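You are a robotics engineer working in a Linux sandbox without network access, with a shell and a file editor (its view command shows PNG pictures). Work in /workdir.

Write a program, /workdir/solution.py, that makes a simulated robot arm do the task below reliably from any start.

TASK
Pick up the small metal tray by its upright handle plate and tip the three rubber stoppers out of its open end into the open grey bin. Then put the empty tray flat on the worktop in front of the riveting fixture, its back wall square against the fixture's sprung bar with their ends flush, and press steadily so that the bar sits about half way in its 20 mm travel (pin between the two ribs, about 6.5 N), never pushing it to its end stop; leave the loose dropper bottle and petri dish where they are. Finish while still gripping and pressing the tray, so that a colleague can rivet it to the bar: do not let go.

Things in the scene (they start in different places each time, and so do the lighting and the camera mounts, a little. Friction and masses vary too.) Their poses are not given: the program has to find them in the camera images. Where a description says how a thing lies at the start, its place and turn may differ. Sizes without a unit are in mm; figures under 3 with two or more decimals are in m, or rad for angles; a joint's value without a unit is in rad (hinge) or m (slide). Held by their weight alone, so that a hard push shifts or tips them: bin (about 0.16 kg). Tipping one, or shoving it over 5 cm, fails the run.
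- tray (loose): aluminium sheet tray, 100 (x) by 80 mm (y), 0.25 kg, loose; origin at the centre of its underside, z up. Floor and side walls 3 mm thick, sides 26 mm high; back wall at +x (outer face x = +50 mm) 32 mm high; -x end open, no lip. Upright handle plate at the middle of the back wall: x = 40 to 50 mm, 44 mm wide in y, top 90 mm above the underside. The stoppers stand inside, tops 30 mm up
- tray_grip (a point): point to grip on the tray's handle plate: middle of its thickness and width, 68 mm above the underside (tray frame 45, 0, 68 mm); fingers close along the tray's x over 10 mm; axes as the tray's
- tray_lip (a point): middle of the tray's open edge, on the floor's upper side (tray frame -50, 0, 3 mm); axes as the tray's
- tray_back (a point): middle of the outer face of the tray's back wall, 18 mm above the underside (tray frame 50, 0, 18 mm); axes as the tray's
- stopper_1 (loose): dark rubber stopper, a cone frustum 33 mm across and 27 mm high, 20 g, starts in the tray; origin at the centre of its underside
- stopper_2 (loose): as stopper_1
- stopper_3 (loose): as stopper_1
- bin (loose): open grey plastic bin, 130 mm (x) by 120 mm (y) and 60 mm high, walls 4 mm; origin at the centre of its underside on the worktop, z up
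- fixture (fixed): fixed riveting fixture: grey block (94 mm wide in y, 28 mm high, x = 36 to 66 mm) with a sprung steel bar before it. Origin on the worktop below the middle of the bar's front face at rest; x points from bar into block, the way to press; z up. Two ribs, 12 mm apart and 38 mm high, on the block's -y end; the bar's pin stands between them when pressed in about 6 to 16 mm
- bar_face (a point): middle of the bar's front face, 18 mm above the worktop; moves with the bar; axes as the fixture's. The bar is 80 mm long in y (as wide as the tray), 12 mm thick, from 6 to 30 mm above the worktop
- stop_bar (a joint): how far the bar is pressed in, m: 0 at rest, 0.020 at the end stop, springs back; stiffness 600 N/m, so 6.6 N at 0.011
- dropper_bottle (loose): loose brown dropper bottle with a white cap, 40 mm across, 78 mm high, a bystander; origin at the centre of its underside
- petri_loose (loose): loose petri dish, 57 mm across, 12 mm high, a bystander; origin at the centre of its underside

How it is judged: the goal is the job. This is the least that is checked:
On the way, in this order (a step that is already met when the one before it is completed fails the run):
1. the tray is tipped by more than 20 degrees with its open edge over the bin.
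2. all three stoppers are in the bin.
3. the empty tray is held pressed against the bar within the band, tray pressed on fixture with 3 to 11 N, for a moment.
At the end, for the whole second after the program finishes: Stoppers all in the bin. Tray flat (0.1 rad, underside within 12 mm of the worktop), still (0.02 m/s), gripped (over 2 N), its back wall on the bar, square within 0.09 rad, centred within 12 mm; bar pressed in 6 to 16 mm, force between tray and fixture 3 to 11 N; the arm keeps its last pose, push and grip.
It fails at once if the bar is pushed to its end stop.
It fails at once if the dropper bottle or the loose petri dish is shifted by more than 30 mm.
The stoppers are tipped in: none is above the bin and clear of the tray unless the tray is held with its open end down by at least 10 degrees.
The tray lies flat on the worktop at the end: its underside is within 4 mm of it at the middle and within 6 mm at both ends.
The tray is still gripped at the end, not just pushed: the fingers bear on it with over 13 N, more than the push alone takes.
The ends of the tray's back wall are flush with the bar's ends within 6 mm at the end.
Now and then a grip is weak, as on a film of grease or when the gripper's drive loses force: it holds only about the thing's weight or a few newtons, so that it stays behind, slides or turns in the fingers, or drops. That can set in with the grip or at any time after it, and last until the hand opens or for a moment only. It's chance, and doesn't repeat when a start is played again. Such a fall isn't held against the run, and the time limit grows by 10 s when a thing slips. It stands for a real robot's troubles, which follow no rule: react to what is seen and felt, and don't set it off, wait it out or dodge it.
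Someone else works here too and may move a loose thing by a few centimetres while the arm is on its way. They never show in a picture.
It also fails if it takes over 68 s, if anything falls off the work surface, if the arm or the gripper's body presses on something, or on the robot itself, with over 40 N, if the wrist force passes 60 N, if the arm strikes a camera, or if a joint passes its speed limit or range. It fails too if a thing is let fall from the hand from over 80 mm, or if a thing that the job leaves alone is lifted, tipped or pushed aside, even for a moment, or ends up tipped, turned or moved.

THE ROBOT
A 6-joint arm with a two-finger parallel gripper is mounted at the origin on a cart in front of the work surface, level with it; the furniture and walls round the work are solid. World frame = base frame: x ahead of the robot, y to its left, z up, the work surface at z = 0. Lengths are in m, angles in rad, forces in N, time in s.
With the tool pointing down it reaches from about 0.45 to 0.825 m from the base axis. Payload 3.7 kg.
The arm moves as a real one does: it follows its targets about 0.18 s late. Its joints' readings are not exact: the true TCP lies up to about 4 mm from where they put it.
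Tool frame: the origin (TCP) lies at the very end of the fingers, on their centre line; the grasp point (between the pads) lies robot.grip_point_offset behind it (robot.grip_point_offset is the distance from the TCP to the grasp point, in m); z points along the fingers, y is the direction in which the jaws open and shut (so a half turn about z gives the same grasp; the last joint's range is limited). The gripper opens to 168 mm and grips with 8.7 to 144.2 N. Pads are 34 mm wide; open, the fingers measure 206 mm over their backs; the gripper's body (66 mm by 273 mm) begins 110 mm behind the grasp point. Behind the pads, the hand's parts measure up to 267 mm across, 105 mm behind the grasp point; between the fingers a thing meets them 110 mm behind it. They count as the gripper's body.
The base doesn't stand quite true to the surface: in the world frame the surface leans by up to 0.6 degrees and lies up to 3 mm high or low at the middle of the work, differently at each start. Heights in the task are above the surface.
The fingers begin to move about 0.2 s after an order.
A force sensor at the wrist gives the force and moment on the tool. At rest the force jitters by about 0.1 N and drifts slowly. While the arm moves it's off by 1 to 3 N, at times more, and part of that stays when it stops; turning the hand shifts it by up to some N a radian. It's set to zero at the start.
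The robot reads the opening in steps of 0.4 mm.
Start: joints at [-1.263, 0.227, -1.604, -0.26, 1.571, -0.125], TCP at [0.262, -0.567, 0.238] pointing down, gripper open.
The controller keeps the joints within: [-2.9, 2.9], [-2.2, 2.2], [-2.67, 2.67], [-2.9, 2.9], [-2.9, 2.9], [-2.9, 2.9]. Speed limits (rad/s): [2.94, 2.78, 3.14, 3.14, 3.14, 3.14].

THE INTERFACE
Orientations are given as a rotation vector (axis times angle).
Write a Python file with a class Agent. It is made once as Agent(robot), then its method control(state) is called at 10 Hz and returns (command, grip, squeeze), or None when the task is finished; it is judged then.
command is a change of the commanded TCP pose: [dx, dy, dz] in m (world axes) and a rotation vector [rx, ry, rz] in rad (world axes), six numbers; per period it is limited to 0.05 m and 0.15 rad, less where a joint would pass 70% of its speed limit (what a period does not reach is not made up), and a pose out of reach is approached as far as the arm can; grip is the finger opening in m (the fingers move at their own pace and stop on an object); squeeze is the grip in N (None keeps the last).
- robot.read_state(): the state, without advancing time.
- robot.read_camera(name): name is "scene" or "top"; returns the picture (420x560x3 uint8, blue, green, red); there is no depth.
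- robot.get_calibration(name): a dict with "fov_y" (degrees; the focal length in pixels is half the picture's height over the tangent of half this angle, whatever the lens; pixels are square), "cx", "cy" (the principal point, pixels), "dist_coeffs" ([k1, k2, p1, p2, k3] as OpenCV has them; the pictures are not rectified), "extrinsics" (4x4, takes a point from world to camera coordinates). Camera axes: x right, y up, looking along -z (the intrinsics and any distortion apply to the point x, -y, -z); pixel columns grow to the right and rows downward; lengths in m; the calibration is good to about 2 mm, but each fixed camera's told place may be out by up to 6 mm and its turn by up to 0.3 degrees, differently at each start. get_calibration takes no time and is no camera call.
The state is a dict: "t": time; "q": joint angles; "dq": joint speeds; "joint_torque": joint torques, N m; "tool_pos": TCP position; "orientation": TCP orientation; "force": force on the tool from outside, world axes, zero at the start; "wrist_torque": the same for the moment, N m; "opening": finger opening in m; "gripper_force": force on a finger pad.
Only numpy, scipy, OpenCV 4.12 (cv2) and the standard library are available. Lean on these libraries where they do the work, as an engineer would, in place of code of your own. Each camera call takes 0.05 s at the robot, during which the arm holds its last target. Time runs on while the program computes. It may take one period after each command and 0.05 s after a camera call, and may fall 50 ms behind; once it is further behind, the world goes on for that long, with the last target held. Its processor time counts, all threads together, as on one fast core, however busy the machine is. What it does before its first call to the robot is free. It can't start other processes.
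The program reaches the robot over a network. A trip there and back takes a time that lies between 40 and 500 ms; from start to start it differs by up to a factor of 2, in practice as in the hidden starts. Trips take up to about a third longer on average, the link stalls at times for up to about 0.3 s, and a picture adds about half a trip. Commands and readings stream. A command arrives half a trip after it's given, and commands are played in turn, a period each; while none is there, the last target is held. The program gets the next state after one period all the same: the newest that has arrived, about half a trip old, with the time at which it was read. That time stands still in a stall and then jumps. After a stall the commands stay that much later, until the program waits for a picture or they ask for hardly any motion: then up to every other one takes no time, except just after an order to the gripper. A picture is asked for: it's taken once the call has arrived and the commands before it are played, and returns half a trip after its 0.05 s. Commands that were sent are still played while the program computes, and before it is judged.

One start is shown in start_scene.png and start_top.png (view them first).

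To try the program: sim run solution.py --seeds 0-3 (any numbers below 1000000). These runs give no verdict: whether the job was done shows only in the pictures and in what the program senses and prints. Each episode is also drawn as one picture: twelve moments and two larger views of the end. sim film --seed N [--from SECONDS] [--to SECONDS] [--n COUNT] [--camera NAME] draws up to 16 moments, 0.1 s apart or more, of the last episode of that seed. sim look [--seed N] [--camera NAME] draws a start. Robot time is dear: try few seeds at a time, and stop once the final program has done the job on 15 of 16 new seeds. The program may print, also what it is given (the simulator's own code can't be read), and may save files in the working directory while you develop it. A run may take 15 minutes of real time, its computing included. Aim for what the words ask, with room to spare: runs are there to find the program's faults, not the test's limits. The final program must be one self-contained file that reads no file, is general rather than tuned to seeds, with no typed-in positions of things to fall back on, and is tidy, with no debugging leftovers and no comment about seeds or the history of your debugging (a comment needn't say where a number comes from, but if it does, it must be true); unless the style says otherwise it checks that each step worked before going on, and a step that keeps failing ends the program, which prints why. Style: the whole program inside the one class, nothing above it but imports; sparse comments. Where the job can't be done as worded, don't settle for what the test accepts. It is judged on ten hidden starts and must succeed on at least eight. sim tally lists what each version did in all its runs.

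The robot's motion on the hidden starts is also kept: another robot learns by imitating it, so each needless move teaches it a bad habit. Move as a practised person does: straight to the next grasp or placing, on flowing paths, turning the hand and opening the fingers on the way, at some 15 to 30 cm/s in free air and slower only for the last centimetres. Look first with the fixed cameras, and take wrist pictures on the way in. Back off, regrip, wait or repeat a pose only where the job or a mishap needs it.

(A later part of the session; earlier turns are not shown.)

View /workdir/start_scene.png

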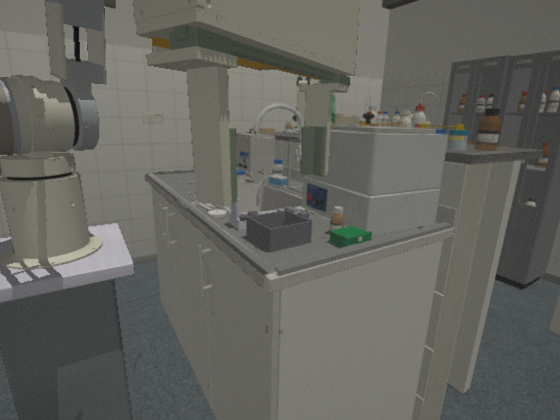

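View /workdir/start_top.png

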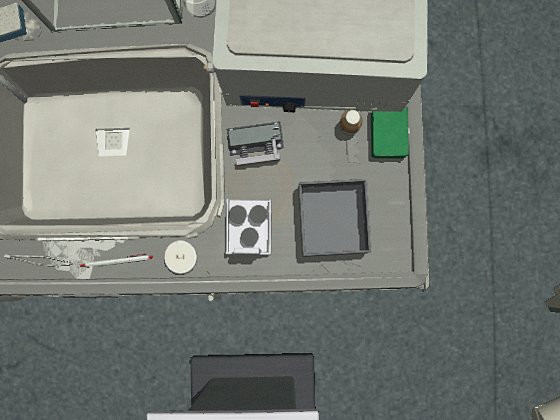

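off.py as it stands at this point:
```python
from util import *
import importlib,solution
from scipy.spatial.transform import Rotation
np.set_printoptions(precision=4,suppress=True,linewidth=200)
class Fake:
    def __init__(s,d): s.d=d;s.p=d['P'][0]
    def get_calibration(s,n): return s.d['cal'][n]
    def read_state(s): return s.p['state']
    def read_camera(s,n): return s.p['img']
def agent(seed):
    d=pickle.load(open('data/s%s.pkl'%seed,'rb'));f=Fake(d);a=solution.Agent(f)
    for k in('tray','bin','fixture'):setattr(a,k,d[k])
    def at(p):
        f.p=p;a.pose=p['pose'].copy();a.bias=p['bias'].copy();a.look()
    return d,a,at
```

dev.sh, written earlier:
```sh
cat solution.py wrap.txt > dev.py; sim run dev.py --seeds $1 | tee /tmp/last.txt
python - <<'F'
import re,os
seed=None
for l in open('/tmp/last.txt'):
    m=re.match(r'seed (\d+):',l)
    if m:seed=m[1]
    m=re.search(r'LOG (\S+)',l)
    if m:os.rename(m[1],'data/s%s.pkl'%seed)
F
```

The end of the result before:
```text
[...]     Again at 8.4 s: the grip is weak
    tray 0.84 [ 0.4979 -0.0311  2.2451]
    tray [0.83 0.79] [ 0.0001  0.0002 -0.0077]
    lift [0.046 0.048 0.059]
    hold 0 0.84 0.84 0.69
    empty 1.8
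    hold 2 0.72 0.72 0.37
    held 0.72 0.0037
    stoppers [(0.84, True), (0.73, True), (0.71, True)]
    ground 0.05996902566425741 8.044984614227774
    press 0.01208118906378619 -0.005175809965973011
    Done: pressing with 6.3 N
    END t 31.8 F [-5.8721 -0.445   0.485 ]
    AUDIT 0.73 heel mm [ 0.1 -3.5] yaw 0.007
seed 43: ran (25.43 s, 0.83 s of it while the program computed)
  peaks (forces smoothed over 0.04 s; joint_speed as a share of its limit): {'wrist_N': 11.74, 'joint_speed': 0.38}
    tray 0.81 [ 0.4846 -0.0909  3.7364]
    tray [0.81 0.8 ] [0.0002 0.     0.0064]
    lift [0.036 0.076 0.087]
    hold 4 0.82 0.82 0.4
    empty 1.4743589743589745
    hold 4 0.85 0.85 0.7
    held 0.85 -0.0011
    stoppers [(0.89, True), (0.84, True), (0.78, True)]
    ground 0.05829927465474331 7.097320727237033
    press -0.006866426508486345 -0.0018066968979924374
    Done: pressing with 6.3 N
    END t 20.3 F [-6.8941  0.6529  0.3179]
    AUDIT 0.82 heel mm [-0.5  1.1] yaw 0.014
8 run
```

```bash
cd /workdir; python - <<'E'
from off import *
import io,contextlib
np.set_printoptions(precision=3,suppress=True,linewidth=200)
for seed,t0,t1 in((37,5.6,7),(42,7.6,9.6)):
  d,a,at=agent(seed);print(seed)
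  for l in d['L']:
    s=l[1]
    if t0<s['t']<t1:print(round(s['t'],2),s['tool_pos']*1e3,s['force'].round(1),s['wrist_torque'].round(2),round(s['opening'],4),round(s['gripper_force'],1),l[3])
ims=[]
for seed in(42,39,40,41):
  d,a,at=agent(seed);p=[p for p in d['P'] if p['where']=='place'][0];at(p);a.hold=lambda n:[]
  with contextlib.redirect_stdout(io.StringIO()):list(a.sight_hand())
  h=a.hand(a.pose);heel=p['state']['tool_pos']+a.bias+h.apply(a.HEEL-a.GRIP);e=a.tray_edges-[*a.HEEL-[0,0,heel[2]],0,0,0,0]
  s,t=a.fit(e,np.r_[heel[:2],a.pose[3]],.0075);print(seed,s,h.inv().apply(np.r_[t[:2]-heel[:2],0]),t[2]-a.pose[3])
  big=cv2.resize(p['img'],None,fx=6,fy=6,interpolation=cv2.INTER_CUBIC);P=a.frame(t).apply(e[:,:3])+[*t[:2],0]
  for u,m in zip(a.project(P),a.sample(P[None])[0,:,2]):cv2.circle(big,(int(u[0]*6+3),int(u[1]*6+3)),2,(0,0,255) if m>.5 else (255,0,0),-1)
  c=(a.project(P.mean(0))*6).astype(int);ims.append(big[c[1]-250:c[1]+350,c[0]-250:c[0]+250])
cv2.imwrite('/tmp/a.png',np.hstack(ims))
E
```

View /tmp/a.png

```text
37
5.66 [ 510.197 -109.846   57.767] [ 1.2 -1.7  0.1] [-0.02 -0.01  0.03] 0.0726 0.0 100.0
5.76 [ 510.103 -109.81    57.552] [ 1.3 -1.6  0. ] [-0.02 -0.01  0.02] 0.058 0.0 100.0
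5.85 [ 510.086 -109.571   57.351] [ 2.8  3.4 -0.3] [ 0.61 -0.46 -0.05] 0.0438 5.6 100.0
5.96 [ 510.124 -109.596   57.302] [ 1.7 -1.3  1. ] [-0.05 -0.28  0.05] 0.0434 100.0 100.0
6.06 [ 510.064 -109.562   57.222] [ 0.9 -0.6 -0.4] [ 0.19 -0.11 -0.  ] 0.0434 42.1 100.0
6.16 [ 509.661 -109.415   57.058] [ 1.4 -0.5  0.1] [ 0.15 -0.15 -0.01] 0.0438 10.6 16.0
6.26 [ 507.943 -108.96    58.047] [-0.  -1.5 -4.7] [ 0.09 -0.07  0.  ] 0.0438 16.0 16.0
6.36 [ 508.954 -109.347   63.315] [ 0.8 -1.1 -2.5] [ 0.02 -0.07  0.01] 0.0438 16.0 16.0
6.46 [ 510.613 -109.975   66.517] [ 1.6 -1.4 -0.9] [-0.04 -0.16  0.03] 0.0438 16.0 16.0
6.56 [ 510.562 -109.914   65.21 ] [ 0.6 -1.4 -2.3] [ 0.02 -0.04  0.  ] 0.0438 16.0 16.0
6.66 [ 510.461 -109.849   62.599] [ 1.2 -2.6 -1.8] [-0.24  0.04  0.04] 0.0438 16.1 16.0
6.75 [ 510.53  -109.659   60.793] [1.1 1.3 9.3] [ 0.82  0.03 -0.03] 0.0438 16.0 16.0
6.86 [ 511.37  -109.481   60.625] [-3.6  4.3 15.9] [ 1.6   1.33 -0.01] 0.0438 16.0 16.0
6.96 [ 511.542 -109.445   60.6  ] [-4.4  4.4 16.4] [ 1.63  1.4  -0.04] 0.0438 16.0 16.0
42
7.62 [462.835   6.244  76.241] [ 0.  -0.1 -4. ] [0.03 0.04 0.03] 0.043 100.0 100.0
7.71 [463.133   6.197  89.888] [-0.8 -0.9 -3.3] [0.05 0.05 0.03] 0.043 100.0 100.0
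7.71 [463.133   6.197  89.888] [-0.8 -0.9 -3.3] [0.05 0.05 0.03] 0.043 100.0 100.0
7.92 [466.313   5.696 130.15 ] [-1.  -2.   1.3] [ 0.04 -0.04  0.04] 0.043 100.0 100.0
8.02 [466.17    5.17  140.133] [-1.8 -0.4 -3.4] [0.22 0.18 0.04] 0.043 100.0 100.0
8.11 [467.62    1.311 148.357] [-1.7  0.6 -3.5] [0.24 0.17 0.03] 0.043 100.0 100.0
8.22 [473.226  -8.401 156.701] [-0.9  1.6 -2.9] [0.1  0.08 0.04] 0.043 100.0 100.0
8.31 [478.062 -18.452 160.016] [-0.3 -1.2 -2.1] [0.07 0.08 0.02] 0.043 100.0 100.0
8.42 [483.862 -30.84  161.385] [-0.6 -1.8 -1.9] [-0.07 -0.01  0.03] 0.0438 22.2 100.0
8.52 [489.397 -42.168 161.784] [-1.1  0.  -3.7] [0.1  0.04 0.02] 0.0434 100.0 100.0
8.62 [495.142 -53.713 162.011] [-1.9  0.5 -3.5] [0.04 0.01 0.01] 0.0434 100.0 100.0
8.68 [498.41  -60.655 161.855] [ 0.2 -1.5 -1.5] [-0.17 -0.1   0.  ] 0.0434 100.0 100.0
8.82 [500.504 -66.448 162.273] [-0.1 -1.3 -2.9] [-0.1  -0.03 -0.  ] 0.0434 100.0 100.0
8.91 [500.108 -65.53  164.28 ] [-0.6 -1.3 -3.2] [-0.06  0.06 -0.  ] 0.0434 100.0 100.0
9.02 [499.26  -61.381 168.158] [ 0.6 -0.5 -1.8] [-0.04 -0.04 -0.  ] 0.0434 100.0 100.0
9.12 [496.207 -54.714 169.908] [ 1.  -1.7 -2.1] [0.   0.01 0.  ] 0.0434 100.0 100.0
9.22 [491.85  -46.064 170.523] [-0.3 -0.9 -1.7] [ 0.01  0.03 -0.01] 0.0434 100.0 100.0
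9.32 [486.911 -36.09  170.61 ] [ 0.1 -1.  -3.2] [0.03 0.05 0.01] 0.0434 100.0 100.0
9.42 [481.498 -25.557 169.714] [-0.5 -0.  -1.5] [0.07 0.08 0.03] 0.0434 100.0 100.0
9.51 [476.762 -16.102 167.66 ] [-0.6 -0.5 -1.8] [0.07 0.08 0.03] 0.0434 100.0 100.0
42 0.71925586301971 [0.005 0.004 0.   ] -0.03768802078692435
39 0.871404658648772 [ 0.009 -0.003  0.   ] -0.010420753248890746
40 0.8350779025418122 [ 0.002 -0.004  0.   ] -0.0019328932809559718
41 0.854394946722476 [ 0.007 -0.     0.   ] 0.000910837655749841
```

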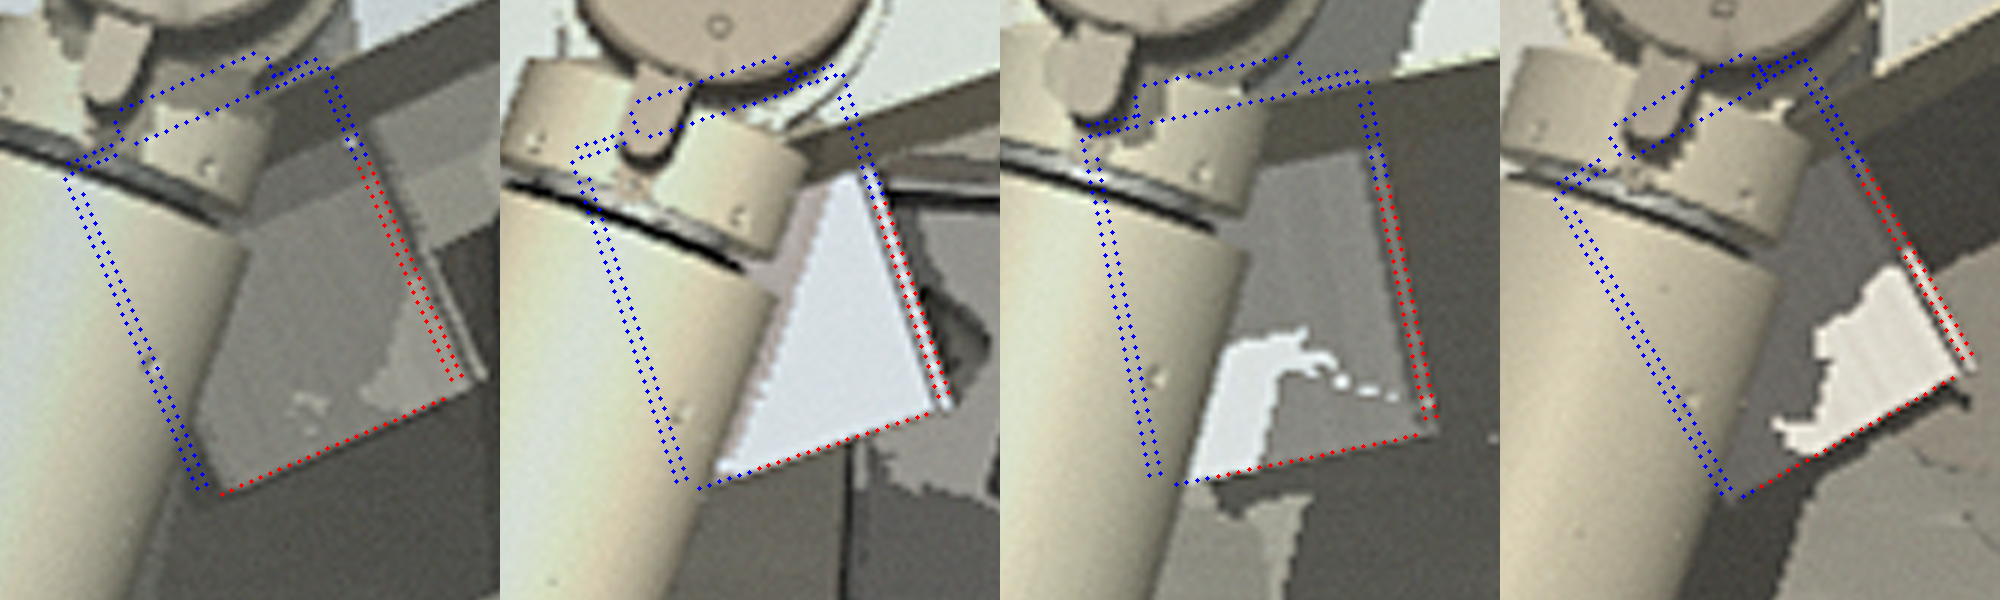

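```bash
cd /workdir && cat -n solution.py | sed -n 1,330p
```

```bash
cd /workdir && cat -n solution.py | sed -n 331,800p; cat wrap.txt dev.sh off.py
```

```text
     1	import itertools
     2	
     3	import cv2
     4	import numpy as np
     5	from scipy.interpolate import BSpline
     6	from scipy.optimize import minimize
     7	from scipy.spatial.transform import Rotation
     8	
     9	
    10	class Agent:
    11	    """Tips the stoppers from the tray into the bin, then presses the tray against the sprung bar.
    12	
    13	    The jaws close across the handle's width: closed over its thickness, the gripper's long body
    14	    would strike the cabinet behind the fixture.
    15	    A place is (x, y, yaw) as the top camera sees it. A pose is the TCP's (x, y, z, yaw, tilt), where
    16	    a positive tilt lowers the tray's open end.
    17	    """
    18	
    19	    GRIP = np.array([0.045, 0.0, 0.0565])  # TCP in the tray's frame
    20	    LIP = np.array([-0.05, 0.0, 0.003])
    21	    HEEL = np.array([0.05, 0.0, 0.0])
    22	    UP = np.array([0.0, 0.0, 1.0, 0.0, 0.0])
    23	    TRAY_SPAN = ((-0.05, 0.05), (-0.04, 0.04))
    24	    BIN_SPAN = ((-0.065, 0.065), (-0.06, 0.06))
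    25	    FIXTURE_SPAN = ((0.0, 0.075), (-0.05, 0.05))
    26	    HANDLE_WIDTH, OPEN = 0.044, 0.08
    27	    FIRM, LIGHT = 100.0, 16.0
    28	    SPRING, DEPTH = 600.0, 0.011
    29	    SENSOR_ABOVE_BAR, ARM_STIFFNESS = 0.30, 12000.0
    30	    FORWARD_LIMIT = 0.675  # keeps the gripper's body off the cabinet
    31	    WRIST_LIMIT = 2.87
    32	    SEARCH_CENTRE, SEARCH_HALF = (0.54, -0.12), 0.28
    33	
    34	    class Retry(Exception):
    35	        pass
    36	
    37	    class Failure(Exception):
    38	        pass
    39	
    40	    def __init__(self, robot):
    41	        cv2.setNumThreads(1)
    42	        self.tray_edges = self.outline(
    43	            (-50, 50, -40, 40, 26, "yY", 1), (-50, 44, -37, 37, 26, "yY", -0.4), (-50, 0, -37, 37, 3, "x", 1),
    44	            (47, 50, 22, 40, 32, "xX", 1), (47, 50, -40, -22, 32, "xX", 1), (40, 50, -22, 22, 90, "xXyY", 1.5))
    45	        self.bin_edges = self.outline(
    46	            (-65, 65, -60, 60, 60, "xXyY", 1), (-61, 61, -56, 56, 60, "xXyY", -1),
    47	            (-61, 61, -56, 56, 4, "xXyY", 1), (-65, 65, -60, 60, 0, "xXyY", -1))
    48	        self.fixture_edges = self.outline(
    49	            (0, 12, -40, 40, 30, "xX", 1), (0, 12, -40, 40, 30, "yY", 3), (36, 66, -46, 46, 28, "xXyY", 1),
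    50	            (23, 74, -50, 50, 4, "XyY", -1))
    51	        self.hand_edges = self.outline(
    52	            (-33, 33, 55, 135, 266, "xX", 1), (-33, 33, -135, -55, 266, "xX", 1), (-33, 33, -136, 136, 266, "yY", 2))
    53	        self.robot = robot
    54	        self.cal = {name: robot.get_calibration(name) for name in ("top", "scene")}
    55	        self.state = robot.read_state()
    56	        self.tool = Rotation.from_rotvec(self.state["orientation"])
    57	        self.twist = 0.0  # a half turn when the tray is held the other way round
    58	        self.pose = np.r_[self.state["tool_pos"], self.read_yaw(), 0.0]
    59	        self.home = self.pose.copy()
    60	        self.bias = np.zeros(3)  # where the camera sees the hand, less where the joints put it
    61	        self.lean = np.zeros(3)  # the part of the bias that lies between the gripper's body and its fingertips
    62	        self.opening, self.squeeze = self.state["opening"], self.FIRM
    63	        self.picture = self.view = self.tray = self.bin = self.fixture = self.rest = None
    64	        self.holding = self.firm = self.trusted = False
    65	        self.loaded = self.lost = True
    66	        self.idle_moment = 0.0
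    67	        self.task = self.run()
    68	
    69	    def control(self, state):
    70	        self.state = state
    71	        try:
    72	            return next(self.task, None)
    73	        except self.Failure as reason:
    74	            print("Stopped:", reason)
    75	            return None
    76	
    77	    # The job
    78	
    79	    def run(self):
    80	        for _ in range(6):
    81	            try:
    82	                if self.holding:
    83	                    yield from self.set_down()
    84	                if self.lost:
    85	                    yield from self.survey()
    86	                yield from self.pick()
    87	                if self.loaded:
    88	                    yield from self.pour()
    89	                ground = yield from self.place()
    90	                yield from self.press(ground)
    91	                return
    92	            except self.Retry as reason:
    93	                self.firm = False
    94	                print(f"Again at {self.state['t']:.1f} s: {reason}")
    95	        raise self.Failure("too many tries")
    96	
    97	    def survey(self):
    98	        if self.tray is not None:
    99	            aside = np.r_[(self.home[:2] + self.bin[:2]) / 2, 0.19, self.pose[3], 0.0]
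   100	            self.opening = self.OPEN
   101	            yield from self.glide(self.raised(0.13), self.raised(0.17), aside)
   102	            yield from self.hold(2)
   103	        self.look()
   104	        self.hide(*self.arm_solids(self.pose))
   105	        self.bin = self.find("bin", self.bin_edges, 0.06, np.arange(-45, 45, 5), np.pi / 2)
   106	        if self.fixture is None:
   107	            self.fixture = self.find("fixture", self.fixture_edges, 0.029, np.arange(-45, 46, 5))
   108	        inside, strays = self.find_stoppers()
   109	        self.hide(self.box(self.frame(self.bin), [*self.bin[:2], 0], *self.BIN_SPAN, [0.06]))
   110	
   111	        def load_fits(place):
   112	            # The handle leaves the stoppers room towards the open end only.
   113	            load = [s - place[:2] for s in strays if self.distance(s, place, self.TRAY_SPAN) < -0.01]
   114	            ahead = np.sum(load, axis=0) @ self.frame(place).apply([1, 0, 0])[:2] if len(load) == 3 else 0.0
   115	            return 0.04 * len(load) - 0.05 * np.sign(ahead)
   116	
   117	        before = self.tray
   118	        self.tray = self.find("tray", self.tray_edges, 0.026, np.arange(-90, 90, 4), np.pi, load_fits)
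   119	        self.trusted = before is not None and np.linalg.norm(self.tray[:2] - before[:2]) < 0.003
   120	        in_tray = [s for s in strays if self.distance(s, self.tray, self.TRAY_SPAN) < 0]
   121	        strays = [s for s in strays if self.distance(s, self.tray, self.TRAY_SPAN) >= 0]
   122	        for i, stray in enumerate(strays):
   123	            in_tray.append((yield from self.fetch(stray, strays[i + 1:], in_tray)))
   124	        self.loaded = bool(in_tray) or self.loaded and len(inside) < 3
   125	        self.lost = False
   126	
   127	    def pick(self):
   128	        self.opening, self.squeeze = self.OPEN, self.FIRM
   129	        base = self.base_angle(self.tray_point(self.GRIP))
   130	        self.set_twist(0.0 if abs(self.wrap(self.tray[2] - base)) < self.WRIST_LIMIT - 0.04 else np.pi)
   131	        yield from self.glide(*self.way_up(), self.lookout(), brake=0.7)
   132	        yield from self.sight_hand()
   133	        self.confirm_tray()
   134	        self.rest = self.tray_pose(self.GRIP, self.tray_point(self.GRIP), self.tray[2])
   135	        if self.forward_reach(self.rest) > self.FORWARD_LIMIT + 0.025:
   136	            raise self.Failure("the tray lies too near the cabinet")
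   137	        self.confirm_bin()
   138	        fingers = self.box(self.frame(self.tray), self.tray_point(self.GRIP), (-0.017, 0.017), (-0.059, 0.059), [0])
   139	        room = min(self.distance(corner, self.bin, self.BIN_SPAN) for corner in fingers)
   140	        self.opening = np.clip(self.OPEN + 2 * (room - 0.007), 0.056, self.OPEN)
   141	        yield from self.glide(self.rest + 0.065 * self.UP, self.rest + 0.04 * self.UP, self.rest, speed=0.16, brake=0.8)
   142	        yield from self.hold(1)
   143	        self.idle_moment, self.opening = self.pitch_moment(), 0.0
   144	        yield from self.hold(1)
   145	        self.look()
   146	        self.hide(*self.arm_solids(self.pose))
   147	        self.confirm_bin()
   148	        yield from self.wait(lambda: self.state["gripper_force"] > 0.7 * self.FIRM, 1.5)
   149	        if abs(self.state["opening"] - self.HANDLE_WIDTH) > 0.004:
   150	            self.lost = True
   151	            raise self.Retry("missed the handle")
   152	        self.holding = self.firm = True
   153	
   154	    def pour(self):
   155	        yaw = np.arctan2(self.bin[1], self.bin[0]) + 1.27
   156	
   157	        def over_bin(height, degrees):
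   158	            spot = self.bin[:2] + 0.015 * np.array([np.cos(yaw), np.sin(yaw)])
   159	            return self.tray_pose(self.LIP, np.r_[spot, height], yaw, np.radians(degrees))
   160	
   161	        start, moments = self.pose.copy(), []
   162	        for command in self.glide(start + 0.06 * self.UP, start + 0.115 * self.UP, self.keep_clear(over_bin(0.1, 0)),
   163	                                  speed=0.22, brake=0.6):
   164	            yield command
   165	            # A tray that swings in the fingers hardly loads the wrist with its overhang.
   166	            rise = self.state["tool_pos"][2] - start[2]
   167	            if 0.012 < rise < 0.06 and moments is not None:
   168	                moments.append(self.pitch_moment() - self.idle_moment)
   169	            elif rise >= 0.06 and moments:
   170	                self.lost = True
   171	                print('lift', np.round(moments, 3))
   172	                if np.median(moments) < 0.04:
   173	                    raise self.Retry("the tray swung in the fingers")
   174	                moments = None
   175	        yield from self.sight_hand()
   176	        self.confirm_hold()
   177	        self.confirm_bin()
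   178	        yield from self.glide(over_bin(0.08, 20), over_bin(0.072, 38), over_bin(0.072, 52), turn=0.7)
   179	        for degrees in (62, 70, None):
   180	            yield from self.hold(4)
   181	            if self.tray_is_empty():
   182	                break
   183	            if degrees is None:
   184	                self.loaded = False  # the survey will tell
   185	                raise self.Retry("a stopper stays in the tray")
   186	            yield from self.glide(over_bin(0.08, degrees))
   187	        self.loaded = self.lost = False
   188	
   189	    def place(self):
   190	        yaw = self.pose[3] + self.wrap(self.fixture[2] - self.pose[3])
   191	        down = self.bar_pose(0.012, yaw)
   192	        self.rest = self.bar_pose(0.03, self.within_wrist_range(down)[3])
   193	        if np.linalg.norm((down - self.pose)[:3]) < 0.05 and abs(yaw - self.pose[3]) < 0.35:
   194	            yield from self.glide(self.pose + 0.005 * self.UP)
   195	            yield from self.hold(3)
   196	            way = []
   197	        else:
   198	            # The last of the turn is left for the way down, so that the camera sees the tray beside the wrist.
   199	            over = self.keep_clear(down + [-0.013, -0.02, 0.085, 0.4, 0])
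   200	            way = self.way_up() or [(self.pose + over) / 2 + 0.03 * self.UP]
   201	            yield from self.glide(*way, over, speed=0.22, brake=0.7)
   202	            yield from self.sight_hand()
   203	            self.confirm_hold()
   204	            self.sight_held_tray()
   205	            if self.find_stoppers()[1]:
   206	                self.lost = True
   207	                raise self.Retry("a stopper missed the bin")
   208	            down = self.bar_pose(0.012, yaw)
   209	            way = [down + 0.083 * self.UP, down + 0.055 * self.UP]
   210	        if abs(self.within_wrist_range(down)[3] - yaw) > 0.01:
   211	            raise self.Retry("the wrist cannot turn far enough with this grip")
   212	        # Lightly held, a tray that has slipped a little is pushed back level by the worktop.
   213	        self.squeeze, self.firm = self.LIGHT, False
   214	        hanging = self.state["force"][2]
   215	        yield from self.glide(*way, down + 0.0035 * self.UP, speed=0.16, brake=0.8)
   216	        yield from self.hold(1)
   217	        while (load := self.state["force"][2] - hanging) < 6.5:
   218	            if self.pose[2] < down[2] - 0.008:
   219	                raise self.Retry("the tray does not meet the worktop")
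   220	            yield self.step(self.pose - 0.0004 * self.UP)
   221	        print('ground', self.state["tool_pos"][2] + load / self.ARM_STIFFNESS, load)
   222	        return self.state["tool_pos"][2] + load / self.ARM_STIFFNESS
   223	
   224	    def press(self, ground):
   225	        # The tray skims the worktop, so that the wrist feels the spring and no friction.
   226	        yield self.step(np.r_[self.pose[:2], ground + 0.0002, self.pose[3:]])
   227	        self.squeeze = self.FIRM
   228	        yield from self.hold(3)
   229	        yield from self.wait(lambda: self.state["gripper_force"] > 0.7 * self.FIRM, 1.0)
   230	        self.firm = True
   231	        ahead, across = self.frame(self.fixture).apply([[1, 0, 0], [0, 1, 0]])
   232	        line = self.tray_pose(self.HEEL, [*self.fixture[:2], 0], self.fixture[2])
   233	        line[2:4] = self.pose[2:4]
   234	        zero = self.state["wrist_torque"]
   235	        side, square, latest = 0, False, 0.0065
   236	        for _ in range(70):
   237	            moment = self.state["wrist_torque"] - zero
   238	            push = max(moment @ across / self.SENSOR_ABOVE_BAR, 0.0)
   239	            touch = (self.state["tool_pos"] - line[:3]) @ ahead - push / self.SPRING
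   240	            if push > 2.5:
   241	                latest = min(latest, touch + 0.0035)
   242	            if touch > latest or push > 2.5 and touch < -0.01:
   243	                raise self.Retry("the tray has shifted in the fingers")
   244	            if push > 2.5 and not square:
   245	                # While one corner leads, the bar's push turns the wrist; follow it until it evens out.
   246	                side = side or np.sign(moment[2])
   247	                square = side * moment[2] / push < 0.015
   248	                line[3] += self.wrap(self.read_yaw() - line[3]) + (0 if square else 0.012 * side)
   249	            move = line + np.r_[ahead * (touch + self.DEPTH), 0, 0] - self.pose
   250	            size = np.linalg.norm(move[:3])
   251	            if square and size < 0.0007 and abs(push - self.SPRING * self.DEPTH) < 0.7:
   252	                break
   253	            yield self.step(self.pose + move * min(0.6, 0.0025 / (size + 1e-9)))
   254	        else:
   255	            raise self.Retry("the push does not settle")
   256	        yield self.step(self.pose + move - 0.0005 * self.UP)
   257	        yield from self.hold(6)
   258	        push = (self.state["wrist_torque"] - zero) @ across / self.SENSOR_ABOVE_BAR
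   259	        print('press', self.wrap(self.pose[3] - self.fixture[2]), touch)
   260	        if not 4.5 < push < 9.0:
   261	            raise self.Retry("the push did not last")
   262	        print(f"Done: pressing with {push:.1f} N")
   263	
   264	    # Mishaps
   265	
   266	    def set_down(self):
   267	        rest = self.rest
   268	        if np.linalg.norm((rest - self.pose)[:2]) > 0.06:
   269	            yield from self.glide(self.raised(0.17), rest + 0.11 * self.UP, rest + 0.08 * self.UP, speed=0.2)
   270	        above, below = np.r_[rest[:2], max(self.pose[2], rest[2] + 0.002), rest[3:]], rest + 0.002 * self.UP
   271	        self.squeeze = self.LIGHT
   272	        yield from self.glide(above, 0.7 * above + 0.3 * below, below, speed=0.1, brake=0.8)
   273	        yield from self.hold(2)
   274	        self.holding, self.opening = False, self.OPEN
   275	        self.tray = np.r_[(rest[:3] + self.bias - self.hand(rest).apply(self.GRIP))[:2], rest[3]]
   276	        yield from self.wait(lambda: self.state["opening"] > self.OPEN - 0.01, 1.5)
   277	
   278	    def fetch(self, stray, other_strays, in_tray):
   279	        """Puts a stopper from the worktop back into the tray and returns where."""
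   280	        things = ((self.tray, self.TRAY_SPAN), (self.bin, self.BIN_SPAN), (self.fixture, self.FIXTURE_SPAN))
   281	
   282	        def room(yaw):
   283	            fingers = self.box(Rotation.from_euler("z", yaw), [*stray, 0], (-0.017, 0.017), (-0.047, 0.047), [0])
   284	            gaps = [self.distance(corner, *thing) for corner in fingers for thing in things]
   285	            gaps += [np.linalg.norm(corner[:2] - other) - 0.017 for corner in fingers for other in other_strays]
   286	            return min(0.02, self.FORWARD_LIMIT - self.forward_reach(np.r_[stray, 0, yaw, 0]), *gaps)
   287	
   288	        def brightness(yaw):
   289	            # The petri dish shows as a bright patch.
   290	            strip = self.box(Rotation.from_euler("z", yaw), [*stray, 0], (-0.02, 0, 0.02), (-0.05, -0.035, 0.035, 0.05), [0.01])
   291	            return self.sample(strip[None])[..., 3].max()
   292	
   293	        yaw = max(np.arange(-1.6, 1.6, 0.2), key=lambda yaw: room(yaw) - 0.03 * brightness(yaw) - 0.002 * abs(yaw))
   294	        if room(yaw) < 0:
   295	            raise self.Failure("no room for the fingers round a spilt stopper")
   296	        self.set_twist(0.0)
   297	        self.opening, self.squeeze = 0.056, self.LIGHT
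   298	        yield from self.glide(*self.way_up(), np.r_[stray, 0.125, yaw, 0])
   299	        yield from self.sight_hand()
   300	        grasp = np.r_[stray - self.bias[:2], 0.012, yaw, 0]
   301	        yield from self.glide(grasp + 0.08 * self.UP, grasp, speed=0.16, brake=0.8)
   302	        self.opening = 0.0
   303	        yield from self.wait(lambda: self.state["gripper_force"] > 0.7 * self.LIGHT, 1.5)
   304	        spots = [self.tray_point([x, y, 0])[:2] for x in np.arange(-0.026, 0.019, 0.002) for y in (-0.019, 0, 0.019)]
   305	        spot = max(spots, key=lambda s: min([0.04] + [np.linalg.norm(s - other) for other in in_tray])
   306	                   - 0.01 * np.linalg.norm(s - self.tray_point(self.GRIP)[:2]))
   307	        release = self.tray_pose(self.GRIP, np.r_[spot, 0.035], self.wrap(2 * self.tray[2]) / 2)
   308	        yield from self.glide(self.raised(0.1), self.raised(0.14), release + 0.105 * self.UP, release + 0.07 * self.UP,
   309	                              release, speed=0.22, brake=0.8)
   310	        yield from self.hold(2)
   311	        if self.state["opening"] < 0.02:
   312	            raise self.Retry("lost the stopper")
   313	        self.opening = 0.05
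   314	        yield from self.hold(5)
   315	        return spot
   316	
   317	    # Poses and motion
   318	
   319	    @staticmethod
   320	    def wrap(angle):
   321	        return (angle + np.pi) % (2 * np.pi) - np.pi
   322	
   323	    @staticmethod
   324	    def frame(place):
   325	        return Rotation.from_euler("z", place[2])
   326	
   327	    @staticmethod
   328	    def hand(pose):
   329	        return Rotation.from_euler("ZY", pose[..., 3:] * [1, -1])
   330
```

```text
   331	    @staticmethod
   332	    def box(rotation, origin, *spans):
   333	        return rotation.apply(list(itertools.product(*spans))) + origin
   334	
   335	    @staticmethod
   336	    def base_angle(wrist):
   337	        x, y = wrist[..., 0], wrist[..., 1]
   338	        return np.arctan2(y, x) - np.arcsin(0.078 / np.hypot(x, y))
   339	
   340	    def distance(self, point, place, span):
   341	        """How far a point lies outside a thing's footprint."""
   342	        local = self.frame(place).inv().apply([*(point[:2] - place[:2]), 0])[:2]
   343	        return np.max(abs(local - np.mean(span, axis=1)) - np.ptp(span, axis=1) / 2)
   344	
   345	    def read_yaw(self):
   346	        heading = Rotation.from_rotvec(self.state["orientation"]).apply([1, 0, 0])
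   347	        return np.arctan2(heading[1], heading[0]) - self.twist
   348	
   349	    def pitch_moment(self):
   350	        return self.state["wrist_torque"] @ self.hand(self.rest).apply([0, -1, 0])
   351	
   352	    def set_twist(self, twist):
   353	        self.pose[3] += self.twist - twist
   354	        self.twist = twist
   355	
   356	    def tray_point(self, point):
   357	        return self.frame(self.tray).apply(point) + [*self.tray[:2], 0]
   358	
   359	    def tray_pose(self, point, where, yaw, tilt=0.0):
   360	        """The pose that brings a point of the held tray to a spot in the camera's world."""
   361	        base = self.base_angle(np.asarray(where))
   362	        pose = np.array([0, 0, 0, base + self.wrap(yaw + self.twist - base) - self.twist, tilt])
   363	        pose[:3] = where - self.bias + self.hand(pose).apply(self.GRIP - point)
   364	        return pose
   365	
   366	    def bar_pose(self, gap, yaw):
   367	        """The tray on the worktop before the bar, moved aside if the bin is in the way."""
   368	        frame = self.frame(self.fixture)
   369	        away = np.sign(frame.inv().apply([*(self.fixture - self.bin)[:2], 0])[1])
   370	        for shift in np.arange(0, 0.031, 0.003):
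   371	            heel = frame.apply([-gap, away * shift, 0]) + [*self.fixture[:2], 0]
   372	            flank = self.box(Rotation.from_euler("z", yaw), heel, np.linspace(-0.1, 0, 11), [-away * 0.04], [0])
   373	            if min(self.distance(point, self.bin, self.BIN_SPAN) for point in flank) > 0.007:
   374	                break
   375	        return np.r_[self.tray_pose(self.HEEL, heel, yaw)[:3], yaw, 0.0]
   376	
   377	    def raised(self, height):
   378	        return np.r_[self.pose[:2], max(height, self.pose[2]), self.pose[3], 0.0]
   379	
   380	    def way_up(self):
   381	        return [self.raised(0.11), self.raised(0.15)] if self.pose[2] < 0.11 else []
   382	
   383	    def lookout(self):
   384	        """The pose nearest above the handle from which the camera sees a corner of the tray."""
   385	        above = self.tray_pose(self.GRIP, self.tray_point(self.GRIP), self.tray[2]) + 0.065 * self.UP
   386	        points = self.tray_point(self.tray_edges[:, :3])
   387	        shifts = sorted(itertools.product(np.arange(-0.04, 0.041, 0.02), np.arange(-0.1, 0.101, 0.02)),
   388	                        key=lambda s: 2 * np.hypot(*s) + np.linalg.norm(above[:2] + s - self.pose[:2]))
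   389	        for shift in shifts:
   390	            pose = self.within_wrist_range(self.keep_clear(above + [*shift, 0.25 * np.hypot(*shift), 0, 0]))
   391	            seen = cv2.remap(self.cover(*self.arm_solids(pose)), self.project(points[None]), None, cv2.INTER_NEAREST)[0]
   392	            if all(seen[group] @ self.tray_edges[group, 6] > 10 for group in self.tray_directions()):
   393	                return pose
   394	        return above
   395	
   396	    def forward_reach(self, pose):
   397	        row = self.hand(pose).as_matrix()[..., 0, :]
   398	        return pose[..., 0] + np.abs(row) @ [0.034, 0.137, 0.073] + 0.193 * row[..., 2]
   399	
   400	    def keep_clear(self, pose, limit=FORWARD_LIMIT):
   401	        pose = pose.copy()
   402	        pose[..., 0] -= np.maximum(0, self.forward_reach(pose) - limit)
   403	        return pose
   404	
   405	    def within_wrist_range(self, pose):
   406	        pose, middle = pose.copy(), self.base_angle(pose) - self.twist
   407	        pose[..., 3] = np.clip(pose[..., 3], middle - self.WRIST_LIMIT, middle + self.WRIST_LIMIT)
   408	        return pose
   409	
   410	    def step(self, pose):
   411	        if self.holding and self.state["opening"] < self.HANDLE_WIDTH - 0.008:
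   412	            self.holding, self.lost = False, True
   413	            raise self.Retry("dropped the tray")
   414	        if self.firm and self.state["gripper_force"] < 0.3 * self.FIRM:
   415	            raise self.Retry("the grip is weak")
   416	        tool = self.hand(pose) * Rotation.from_euler("ZX", [self.twist, np.pi])
   417	        command = np.r_[pose[:3] - self.pose[:3], (tool * self.tool.inv()).as_rotvec()]
   418	        self.pose, self.tool = pose.copy(), tool
   419	        return command, self.opening, self.squeeze
   420	
   421	    def hold(self, periods):
   422	        for _ in range(periods):
   423	            yield self.step(self.pose)
   424	
   425	    def wait(self, condition, seconds):
   426	        for _ in range(round(seconds * 10)):
   427	            yield self.step(self.pose)
   428	            if condition():
   429	                return
   430	
   431	    def glide(self, *poses, speed=0.28, turn=1.2, brake=0.5):
   432	        """Moves to the last pose on a spline that rounds the others."""
   433	        poses = np.array([self.pose, *poses])
   434	        degree = min(2, len(poses) - 1)
   435	        knots = np.r_[[0] * degree, np.linspace(0, 1, len(poses) - degree + 1), [1] * degree]
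   436	        path = self.within_wrist_range(BSpline(knots, poses, degree)(np.linspace(0, 1, 300)))
   437	        path = self.keep_clear(path, max(self.FORWARD_LIMIT, *self.forward_reach(path[[0, -1]])))
   438	        cost = np.linalg.norm(np.diff(path, axis=0) / [speed, speed, speed, turn, turn], axis=1) + 1e-9
   439	        done = np.cumsum(cost) - cost / 2
   440	        pace = np.sqrt(np.minimum(1, 2 * np.minimum(done / 0.5, (cost.sum() - done) / brake)))
   441	        times = np.r_[0, np.cumsum(cost / pace)]
   442	        for t in np.linspace(0, times[-1], int(times[-1] * 10) + 2)[1:]:
   443	            yield self.step(np.array([np.interp(t, times, column) for column in path.T]))
   444	
   445	    # Checks by eye
   446	
   447	    def sight_hand(self):
   448	        """Takes a picture and ties the camera to the arm by the top of the gripper's body."""
   449	        yield from self.hold(3)
   450	        self.look(colour=(0.0, 0.4, 0.6))
   451	        pose = np.r_[self.state["tool_pos"], self.pose[3:]]
   452	        self.hide(*self.arm_solids(pose)[1:])
   453	        score, seen = self.fit(self.hand_edges + [0, 0, pose[2], 0, 0, 0, 0], pose[[0, 1, 3]], 0.018)
   454	        print('hand', round(self.state['t'], 1), round(score, 2), seen - pose[[0, 1, 3]])
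   455	        if score > 0.4:
   456	            self.bias = np.r_[seen[:2] - pose[:2], 0] + self.lean
   457	        self.develop()
   458	        self.hide(*self.arm_solids(pose))
   459	
   460	    def tray_directions(self):
   461	        lengthwise = self.tray_edges[:, 3] != 0
   462	        outer = self.tray_edges[:, 6] >= 1
   463	        return lengthwise & outer, ~lengthwise & outer
   464	
   465	    def confirm_tray(self):
   466	        trusted, self.trusted = self.trusted, False
   467	        for reach, needed in ((0.009, 0.3), (0.03, 0.6)):
   468	            place = self.fit(self.tray_edges, self.tray, reach)[1]
   469	            print('tray', np.round([self.score(self.tray_edges[group], place) for group in self.tray_directions()], 2), place - self.tray)
   470	            if all(self.score(self.tray_edges[group], place) > needed for group in self.tray_directions()):
   471	                self.tray = place
   472	                return
   473	            if trusted:
   474	                return
   475	        self.lost = True
   476	        raise self.Retry("the tray has moved")
   477	
   478	    def confirm_bin(self):
   479	        if self.score(self.seen_walls(self.bin), self.bin) < 0.6:
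   480	            score, place = self.search(self.bin_edges, 0.06, np.arange(-45, 45, 5), np.pi / 2, self.bin[:2], 0.15)
   481	            print('bin', score, place - self.bin)
   482	            if score > 0.75:
   483	                self.bin = place
   484	
   485	    def confirm_hold(self):
   486	        """Compares the held tray's outline with those of a tray that has swung about the jaws."""
   487	        edges = self.tray_edges - [*self.GRIP + [0, 0, 0.016], 0, 0, 0, 0]
   488	        shifts = np.arange(-0.0045, 0.0046, 0.0015)
   489	        origins = self.box(self.hand(self.pose), self.state["tool_pos"] + self.bias, shifts, shifts, [0.016])
   490	        swings = np.arange(-30, 41, 2)
   491	        scores = np.array([max(self.agreement(edges, self.hand(self.pose + [0, 0, 0, skew, np.radians(swing)]), origins).max()
   492	                               for skew in (-0.03, 0, 0.03)) for swing in swings])
   493	        print('hold', swings[scores.argmax()], round(scores.max(), 2), round(scores[abs(swings) <= 4].max(), 2), round(scores[abs(swings) > 10].max(), 2))
   494	        if scores.max() > scores[abs(swings) <= 4].max() + 0.1:
   495	            raise self.Retry("the tray has swung in the fingers")
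   496	
   497	    def sight_held_tray(self):
   498	        """Corrects the bias sideways by the tray itself, which the jaws centre."""
   499	        hand = self.hand(self.pose)
   500	        heel = self.state["tool_pos"] + self.bias + hand.apply(self.HEEL - self.GRIP)
   501	        edges = self.tray_edges - [*self.HEEL - [0, 0, heel[2]], 0, 0, 0, 0]
   502	        score, seen = self.fit(edges, np.r_[heel[:2], self.pose[3]], 0.0075)
   503	        across = hand.apply([0, 1, 0])
   504	        offset = (seen[:2] - heel[:2]) @ across[:2]
   505	        print('held', round(score, 2), round(offset, 4))
   506	        if score > 0.5 and abs(offset) < 0.006:
   507	            self.lean += 0.75 * offset * across
   508	            self.bias += 0.75 * offset * across
   509	
   510	    def tray_is_empty(self):
   511	        """In the scene camera a stopper is darker than the bin's walls, the tray's floor much brighter."""
   512	        grey = cv2.blur(cv2.cvtColor(self.robot.read_camera("scene"), cv2.COLOR_BGR2GRAY), (5, 5))
   513	        hand, across = self.hand(self.pose), np.linspace(-1, 1, 7)
   514	        floor = self.box(hand, self.pose[:3] + self.bias - hand.apply(self.GRIP), 0.028 * across, 0.02 * across, [0.012])
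   515	        walls = self.box(self.frame(self.bin), [*self.bin[:2], 0], 0.05 * across, 0.05 * across, [0.03])
   516	        floor, walls = cv2.remap(grey, self.project(np.stack([floor, walls]), "scene"), None, cv2.INTER_LINEAR)
   517	        print('empty', floor.min() / np.median(walls))
   518	        return floor.min() > 0.97 * np.median(walls)
   519	
   520	    def find_stoppers(self):
   521	        """The clearest three dark, colourless, round blobs: those in the bin, and those elsewhere."""
   522	        x, y, plan = self.plan(0.025, self.SEARCH_CENTRE, self.SEARCH_HALF)
   523	        slope = np.dstack(np.gradient(cv2.GaussianBlur(plan[..., 3], (0, 0), 0.5)))
   524	        slope /= np.hypot(np.linalg.norm(slope, axis=2, keepdims=True), 0.04)
   525	        roundness = 0
   526	        for angle in np.linspace(0, 2 * np.pi, 16, endpoint=False):
   527	            outward, spoke = np.array([np.cos(angle), np.sin(angle)]), np.zeros((23, 23), np.uint8)
   528	            spoke[tuple(np.rint(11 + np.outer(outward, np.linspace(6.5, 10, 8))).astype(int))] = 1
   529	            rising = np.float32(np.maximum(slope @ outward, 0) ** 2 * plan[..., 2])
   530	            roundness = roundness + cv2.dilate(rising, spoke, borderValue=0) / 16
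   531	        roundness = cv2.GaussianBlur(roundness, (0, 0), 1) * (x < self.FORWARD_LIMIT - 0.02)
   532	        tint = cv2.cvtColor(cv2.blur(self.picture, (9, 9)), cv2.COLOR_BGR2HSV)[..., 1]
   533	        found = []
   534	        while len(found) < 3:
   535	            _, score, _, (j, i) = cv2.minMaxLoc(roundness)
   536	            if score < 0.7:
   537	                break
   538	            cv2.circle(roundness, (j, i), 12, 0, -1)
   539	            spot = np.array([x[i, j], y[i, j]])
   540	            column, row = self.project(np.r_[spot, 0.025]).astype(int)
   541	            if tint[row, column] < 75 and self.distance(spot, self.fixture, self.FIXTURE_SPAN) > 0.008:
   542	                found.append((score, self.distance(spot, self.bin, self.BIN_SPAN) < 0, spot))
   543	        print('stoppers', [(round(s, 2), bool(b)) for s, b, _ in found])
   544	        return ([spot for _, binned, spot in found if binned],
   545	                [spot for score, binned, spot in found if not binned and score > 0.76])
   546	
   547	    # Edge models in the top camera
   548	
   549	    @staticmethod
   550	    def outline(*faces):
   551	        """Points (x, y, z, direction, weight) on sides of level rectangles given in mm, bright side to the left."""
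   552	        rows = []
   553	        for x0, x1, y0, y1, z, sides, weight in faces:
   554	            ends = {"x": ((x0, y1), (x0, y0)), "y": ((x0, y0), (x1, y0)),
   555	                    "X": ((x1, y0), (x1, y1)), "Y": ((x1, y1), (x0, y1))}
   556	            for side in sides:
   557	                a, b = np.array(ends[side], float)
   558	                length = np.linalg.norm(b - a)
   559	                along = (b - a) / length * np.sign(weight)
   560	                for point in np.linspace(a, b, int(length / 3) + 2)[1:-1]:
   561	                    rows.append([*point / 1000, z / 1000, *along, 0, abs(weight)])
   562	        return np.array(rows)
   563	
   564	    def project(self, points, camera="top"):
   565	        cal = self.cal[camera]
   566	        local = (points @ cal["extrinsics"][:3, :3].T + cal["extrinsics"][:3, 3]) * [1, -1, -1]
   567	        xy = local[..., :2] / local[..., 2:]
   568	        xy = xy * (1 + cal["dist_coeffs"][0] * np.minimum((xy ** 2).sum(-1, keepdims=True), 1))
   569	        return np.float32(xy * 210 / np.tan(np.radians(cal["fov_y"]) / 2) + [cal["cx"], cal["cy"]])
   570	
   571	    def look(self, **options):
   572	        self.picture = self.robot.read_camera("top")
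   573	        self.state = self.robot.read_state()
   574	        self.develop(**options)
   575	
   576	    def develop(self, colour=(0.8, 0.2, 0.0)):
   577	        """Makes the view: two gradients, whether the pixel is usable, and log brightness."""
   578	        grey = np.log(self.picture @ np.float32(colour) + 10)
   579	        gradients = [cv2.Scharr(grey, -1, *order, scale=1 / 16) for order in ((1, 0), (0, 1))]
   580	        self.view = np.dstack([*gradients, np.ones_like(grey), grey])
   581	
   582	    def cover(self, *solids):
   583	        mask = np.ones(self.picture.shape[:2], np.float32)
   584	        for corners in solids:
   585	            cv2.fillConvexPoly(mask, cv2.convexHull(np.rint(self.project(corners)).astype(np.int32)), 0)
   586	        return mask
   587	
   588	    def hide(self, *solids):
   589	        self.view[..., 2] *= self.cover(*solids)
   590	
   591	    def arm_solids(self, pose):
   592	        """Boxes round the gripper's body, the wrist and the forearm."""
   593	        hand, origin = self.hand(pose), pose[:3] + self.bias
   594	        wrist = origin + hand.apply([0, 0, 0.313])
   595	        link = Rotation.from_euler("z", self.base_angle(wrist))
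   596	        return [self.box(hand, origin, (-0.037, 0.037), (-0.141, 0.141), (0.115, 0.268)),
   597	                self.box(link, wrist, (-0.23, 0.03), (-0.041, 0.041), (-0.03, 0.03)),
   598	                self.box(link, wrist, (-0.45, -0.17), (-0.16, 0.05), (-0.04, 0.08))]
   599	
   600	    def sample(self, points):
   601	        return cv2.remap(self.view, self.project(points), None, cv2.INTER_LINEAR)
   602	
   603	    def plan(self, height, centre, half):
   604	        axis = np.arange(-half, half, 0.002)
   605	        x, y = np.meshgrid(centre[0] + axis, centre[1] + axis, indexing="ij")
   606	        return x, y, self.sample(np.dstack([x, y, np.full_like(x, height)]))
   607	
   608	    def agreement(self, edges, rotation, origins):
   609	        points = rotation.apply(edges[:, :3])
   610	        tail, head = self.project(np.stack([points, points + 0.002 * rotation.apply(edges[:, 3:6])]) + origins[0])
   611	        along = (head - tail) / np.linalg.norm(head - tail, axis=1, keepdims=True)
   612	        pixels = self.sample(points + origins[:, None])
   613	        contrast = pixels[..., 0] * along[:, 1] - pixels[..., 1] * along[:, 0]
   614	        weight = edges[:, 6] * pixels[..., 2]
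   615	        return (weight * contrast / np.hypot(contrast, 0.15)).sum(1) / (weight.sum(1) + 5)
   616	
   617	    def score(self, edges, place):
   618	        return self.agreement(edges, self.frame(place), np.array([[*place[:2], 0]]))[0]
   619	
   620	    def fit(self, edges, place, reach):
   621	        shifts = np.arange(-reach, reach + 1e-6, 0.0015)
   622	        origins = self.box(self.frame(place), [*place[:2], 0], shifts, shifts, [0])
   623	        start = np.r_[origins[self.agreement(edges, self.frame(place), origins).argmax(), :2], place[2]]
   624	        steps, simplex = np.array([0.0015, 0.0015, 0.03]), np.eye(4, 3) - 0.25
   625	        best = minimize(lambda x: -self.score(edges, start + x * steps), simplex[0], method="Nelder-Mead",
   626	                        options={"initial_simplex": simplex, "xatol": 0.1, "fatol": 0.003})
   627	        return -best.fun, start + best.x * steps
   628	
   629	    def seen_walls(self, place):
   630	        """The bin's edges that border a wall which faces the camera."""
   631	        edges, eye = self.bin_edges, np.linalg.inv(self.cal["top"]["extrinsics"])[:3, 3]
   632	        sight = self.frame(place).inv().apply(eye - [*place[:2], 0]) - edges[:, :3]
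   633	        side = np.cross(edges[:, 3:6], sight)[:, 2] / sight[:, 2]
   634	        return edges[np.where(edges[:, 2] > 0.03, -side, side) > 0.025]
   635	
   636	    def search(self, edges, height, degrees, twin, centre, half, bonus=lambda place: 0.0):
   637	        """Matches the outline at each yaw, then fits the best matches and their look-alikes turned by twin."""
   638	        x, y, plan = self.plan(height, centre, half)
   639	        grey, is_bin = plan[..., 3].copy(), edges is self.bin_edges
   640	        if edges is self.tray_edges:
   641	            grey = cv2.morphologyEx(grey, cv2.MORPH_CLOSE, np.ones((3, 3)))
   642	        power = 2 if is_bin else 1  # squared, a complex gradient loses its sign
   643	        slope = np.dstack(np.gradient(grey)) @ [2, 2j]
   644	        slope = (slope / np.hypot(abs(slope), 0.08 * power)) ** power * plan[..., 2]
   645	        field = cv2.blur(np.float32(np.dstack([slope.real, slope.imag])), (power, power))
   646	        level = edges[abs(edges[:, 2] - height) < 0.03]
   647	        points, normals = level[:, :2] @ [1, 1j] / 0.002, level[:, 3:5] @ [1j, -1]
   648	        radius = int(abs(points).max()) + 2
   649	        peaks = []
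   650	        for yaw in np.radians(degrees):
   651	            turn = np.exp(1j * yaw)
   652	            cells = np.rint(points * turn + radius * (1 + 1j))
   653	            kernel = np.zeros((2 * radius + 1,) * 2, complex)
   654	            np.add.at(kernel, (cells.real.astype(int), cells.imag.astype(int)), (normals * turn) ** power * level[:, 6])
   655	            match = cv2.matchTemplate(field, np.float32(np.dstack([kernel.real, kernel.imag])), cv2.TM_CCORR)
   656	            _, value, _, (j, i) = cv2.minMaxLoc(match)
   657	            peaks.append((value, x[i + radius, 0], y[0, j + radius], yaw))
   658	        places = [np.array(peak[1:]) for peak in sorted(peaks, reverse=True)[:3]]
   659	        if twin:
   660	            places += [place + [0, 0, twin] for place in places]
   661	        fits = [self.fit(self.seen_walls(place) if is_bin else edges, place, 0.012) for place in places]
   662	        return max(fits, key=lambda fit: fit[0] + bonus(fit[1]))
   663	
   664	    def find(self, name, edges, height, degrees, twin=0.0, *bonus):
   665	        score, place = self.search(edges, height, degrees, twin, self.SEARCH_CENTRE, self.SEARCH_HALF, *bonus)
   666	        print(name, round(score, 2), place)
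   667	        if score < 0.4:
   668	            raise self.Failure(f"cannot find the {name}")
   669	        return place


import pickle, time as _t
np.set_printoptions(precision=4, suppress=True, linewidth=200)
_A = Agent
class Agent(_A):
    def __init__(s, robot):
        s.L = []; s.P = []
        super().__init__(robot)
    def look(s, **o):
        super().look(**o); name='top'
        s.P.append(dict(name=name, img=s.picture, state=s.state, pose=s.pose.copy(), bias=s.bias.copy(), where=s.where()))
    F = None; n = None
    def fault(s, st, r):
        if s.F and s.n is None and s.holding and eval(s.F[0]): s.n = 0; print('INJECT', st['t'], s.pose)
        if s.n is not None:
            s.n += 1
            if s.n <= s.F[1] and s.holding and r[1] == 0: return r[0], s.F[2], r[2]
        return r
    def run(s):
        yield from super().run()
        s.holding = s.firm = False
        print('END t', round(s.state['t'], 1), 'F', s.state['force'])
        a = s.frame(s.fixture).apply([1, 0, 0])
        yield from s.glide(s.pose - np.r_[a * .011, 0, 0] + .0005 * s.UP, speed=.04)
        s.opening = .08
        yield from s.hold(6)
        yield from s.glide(s.raised(.12), s.raised(.19), np.r_[.36, -.44, .2, s.pose[3], 0], speed=.4)
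        yield from s.hold(2)
        s.look()
        t = s.search(s.tray_edges, .026, np.degrees(s.fixture[2]) + np.arange(-8, 9, 4), 0, s.fixture[:2] - .05 * a[:2], .1)
        h = s.frame(s.fixture).inv().apply(s.frame(t[1]).apply(s.HEEL) + np.r_[t[1][:2] - s.fixture[:2], 0])
        print('AUDIT', round(t[0], 2), 'heel mm', (h[:2] * 1e3).round(1), 'yaw', round(t[1][2] - s.fixture[2], 3))
    def where(s):
        import sys
        f = sys._getframe(); n = []
        while f: n.append(f.f_code.co_name); f = f.f_back
        return '/'.join(reversed([k for k in n if k not in('where','look','control','run','sight_hand') ][:1]))
    def control(s, st):
        if s.n is not None and s.n < s.F[1] + 7 and s.holding and st['opening'] > .04: st = dict(st, gripper_force=65.)
        r = super().control(st)
        if r is not None: r = s.fault(st, r)
        s.L.append((s.pose.copy(), st, s.opening, s.squeeze))
        if r is None:
            k = 'data/r_%d.pkl' % (_t.time_ns() % 10**12); print('LOG', k)
            pickle.dump(dict(L=s.L, P=s.P, cal=s.cal, **{a: getattr(s, a, None) for a in ('tray', 'bin', 'fixture')}), open(k, 'wb'))
        return r
cat solution.py wrap.txt > dev.py; sim run dev.py --seeds $1 | tee /tmp/last.txt
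python - <<'F'
import re,os
seed=None
for l in open('/tmp/last.txt'):
    m=re.match(r'seed (\d+):',l)
    if m:seed=m[1]
    m=re.search(r'LOG (\S+)',l)
    if m:os.rename(m[1],'data/s%s.pkl'%seed)
F
from util import *
import importlib,solution
from scipy.spatial.transform import Rotation
np.set_printoptions(precision=4,suppress=True,linewidth=200)
class Fake:
    def __init__(s,d): s.d=d;s.p=d['P'][0]
    def get_calibration(s,n): return s.d['cal'][n]
    def read_state(s): return s.p['state']
    def read_camera(s,n): return s.p['img']
def agent(seed):
    d=pickle.load(open('data/s%s.pkl'%seed,'rb'));f=Fake(d);a=solution.Agent(f)
    for k in('tray','bin','fixture'):setattr(a,k,d[k])
    def at(p):
        f.p=p;a.pose=p['pose'].copy();a.bias=p['bias'].copy();a.look()
    return d,a,at
```

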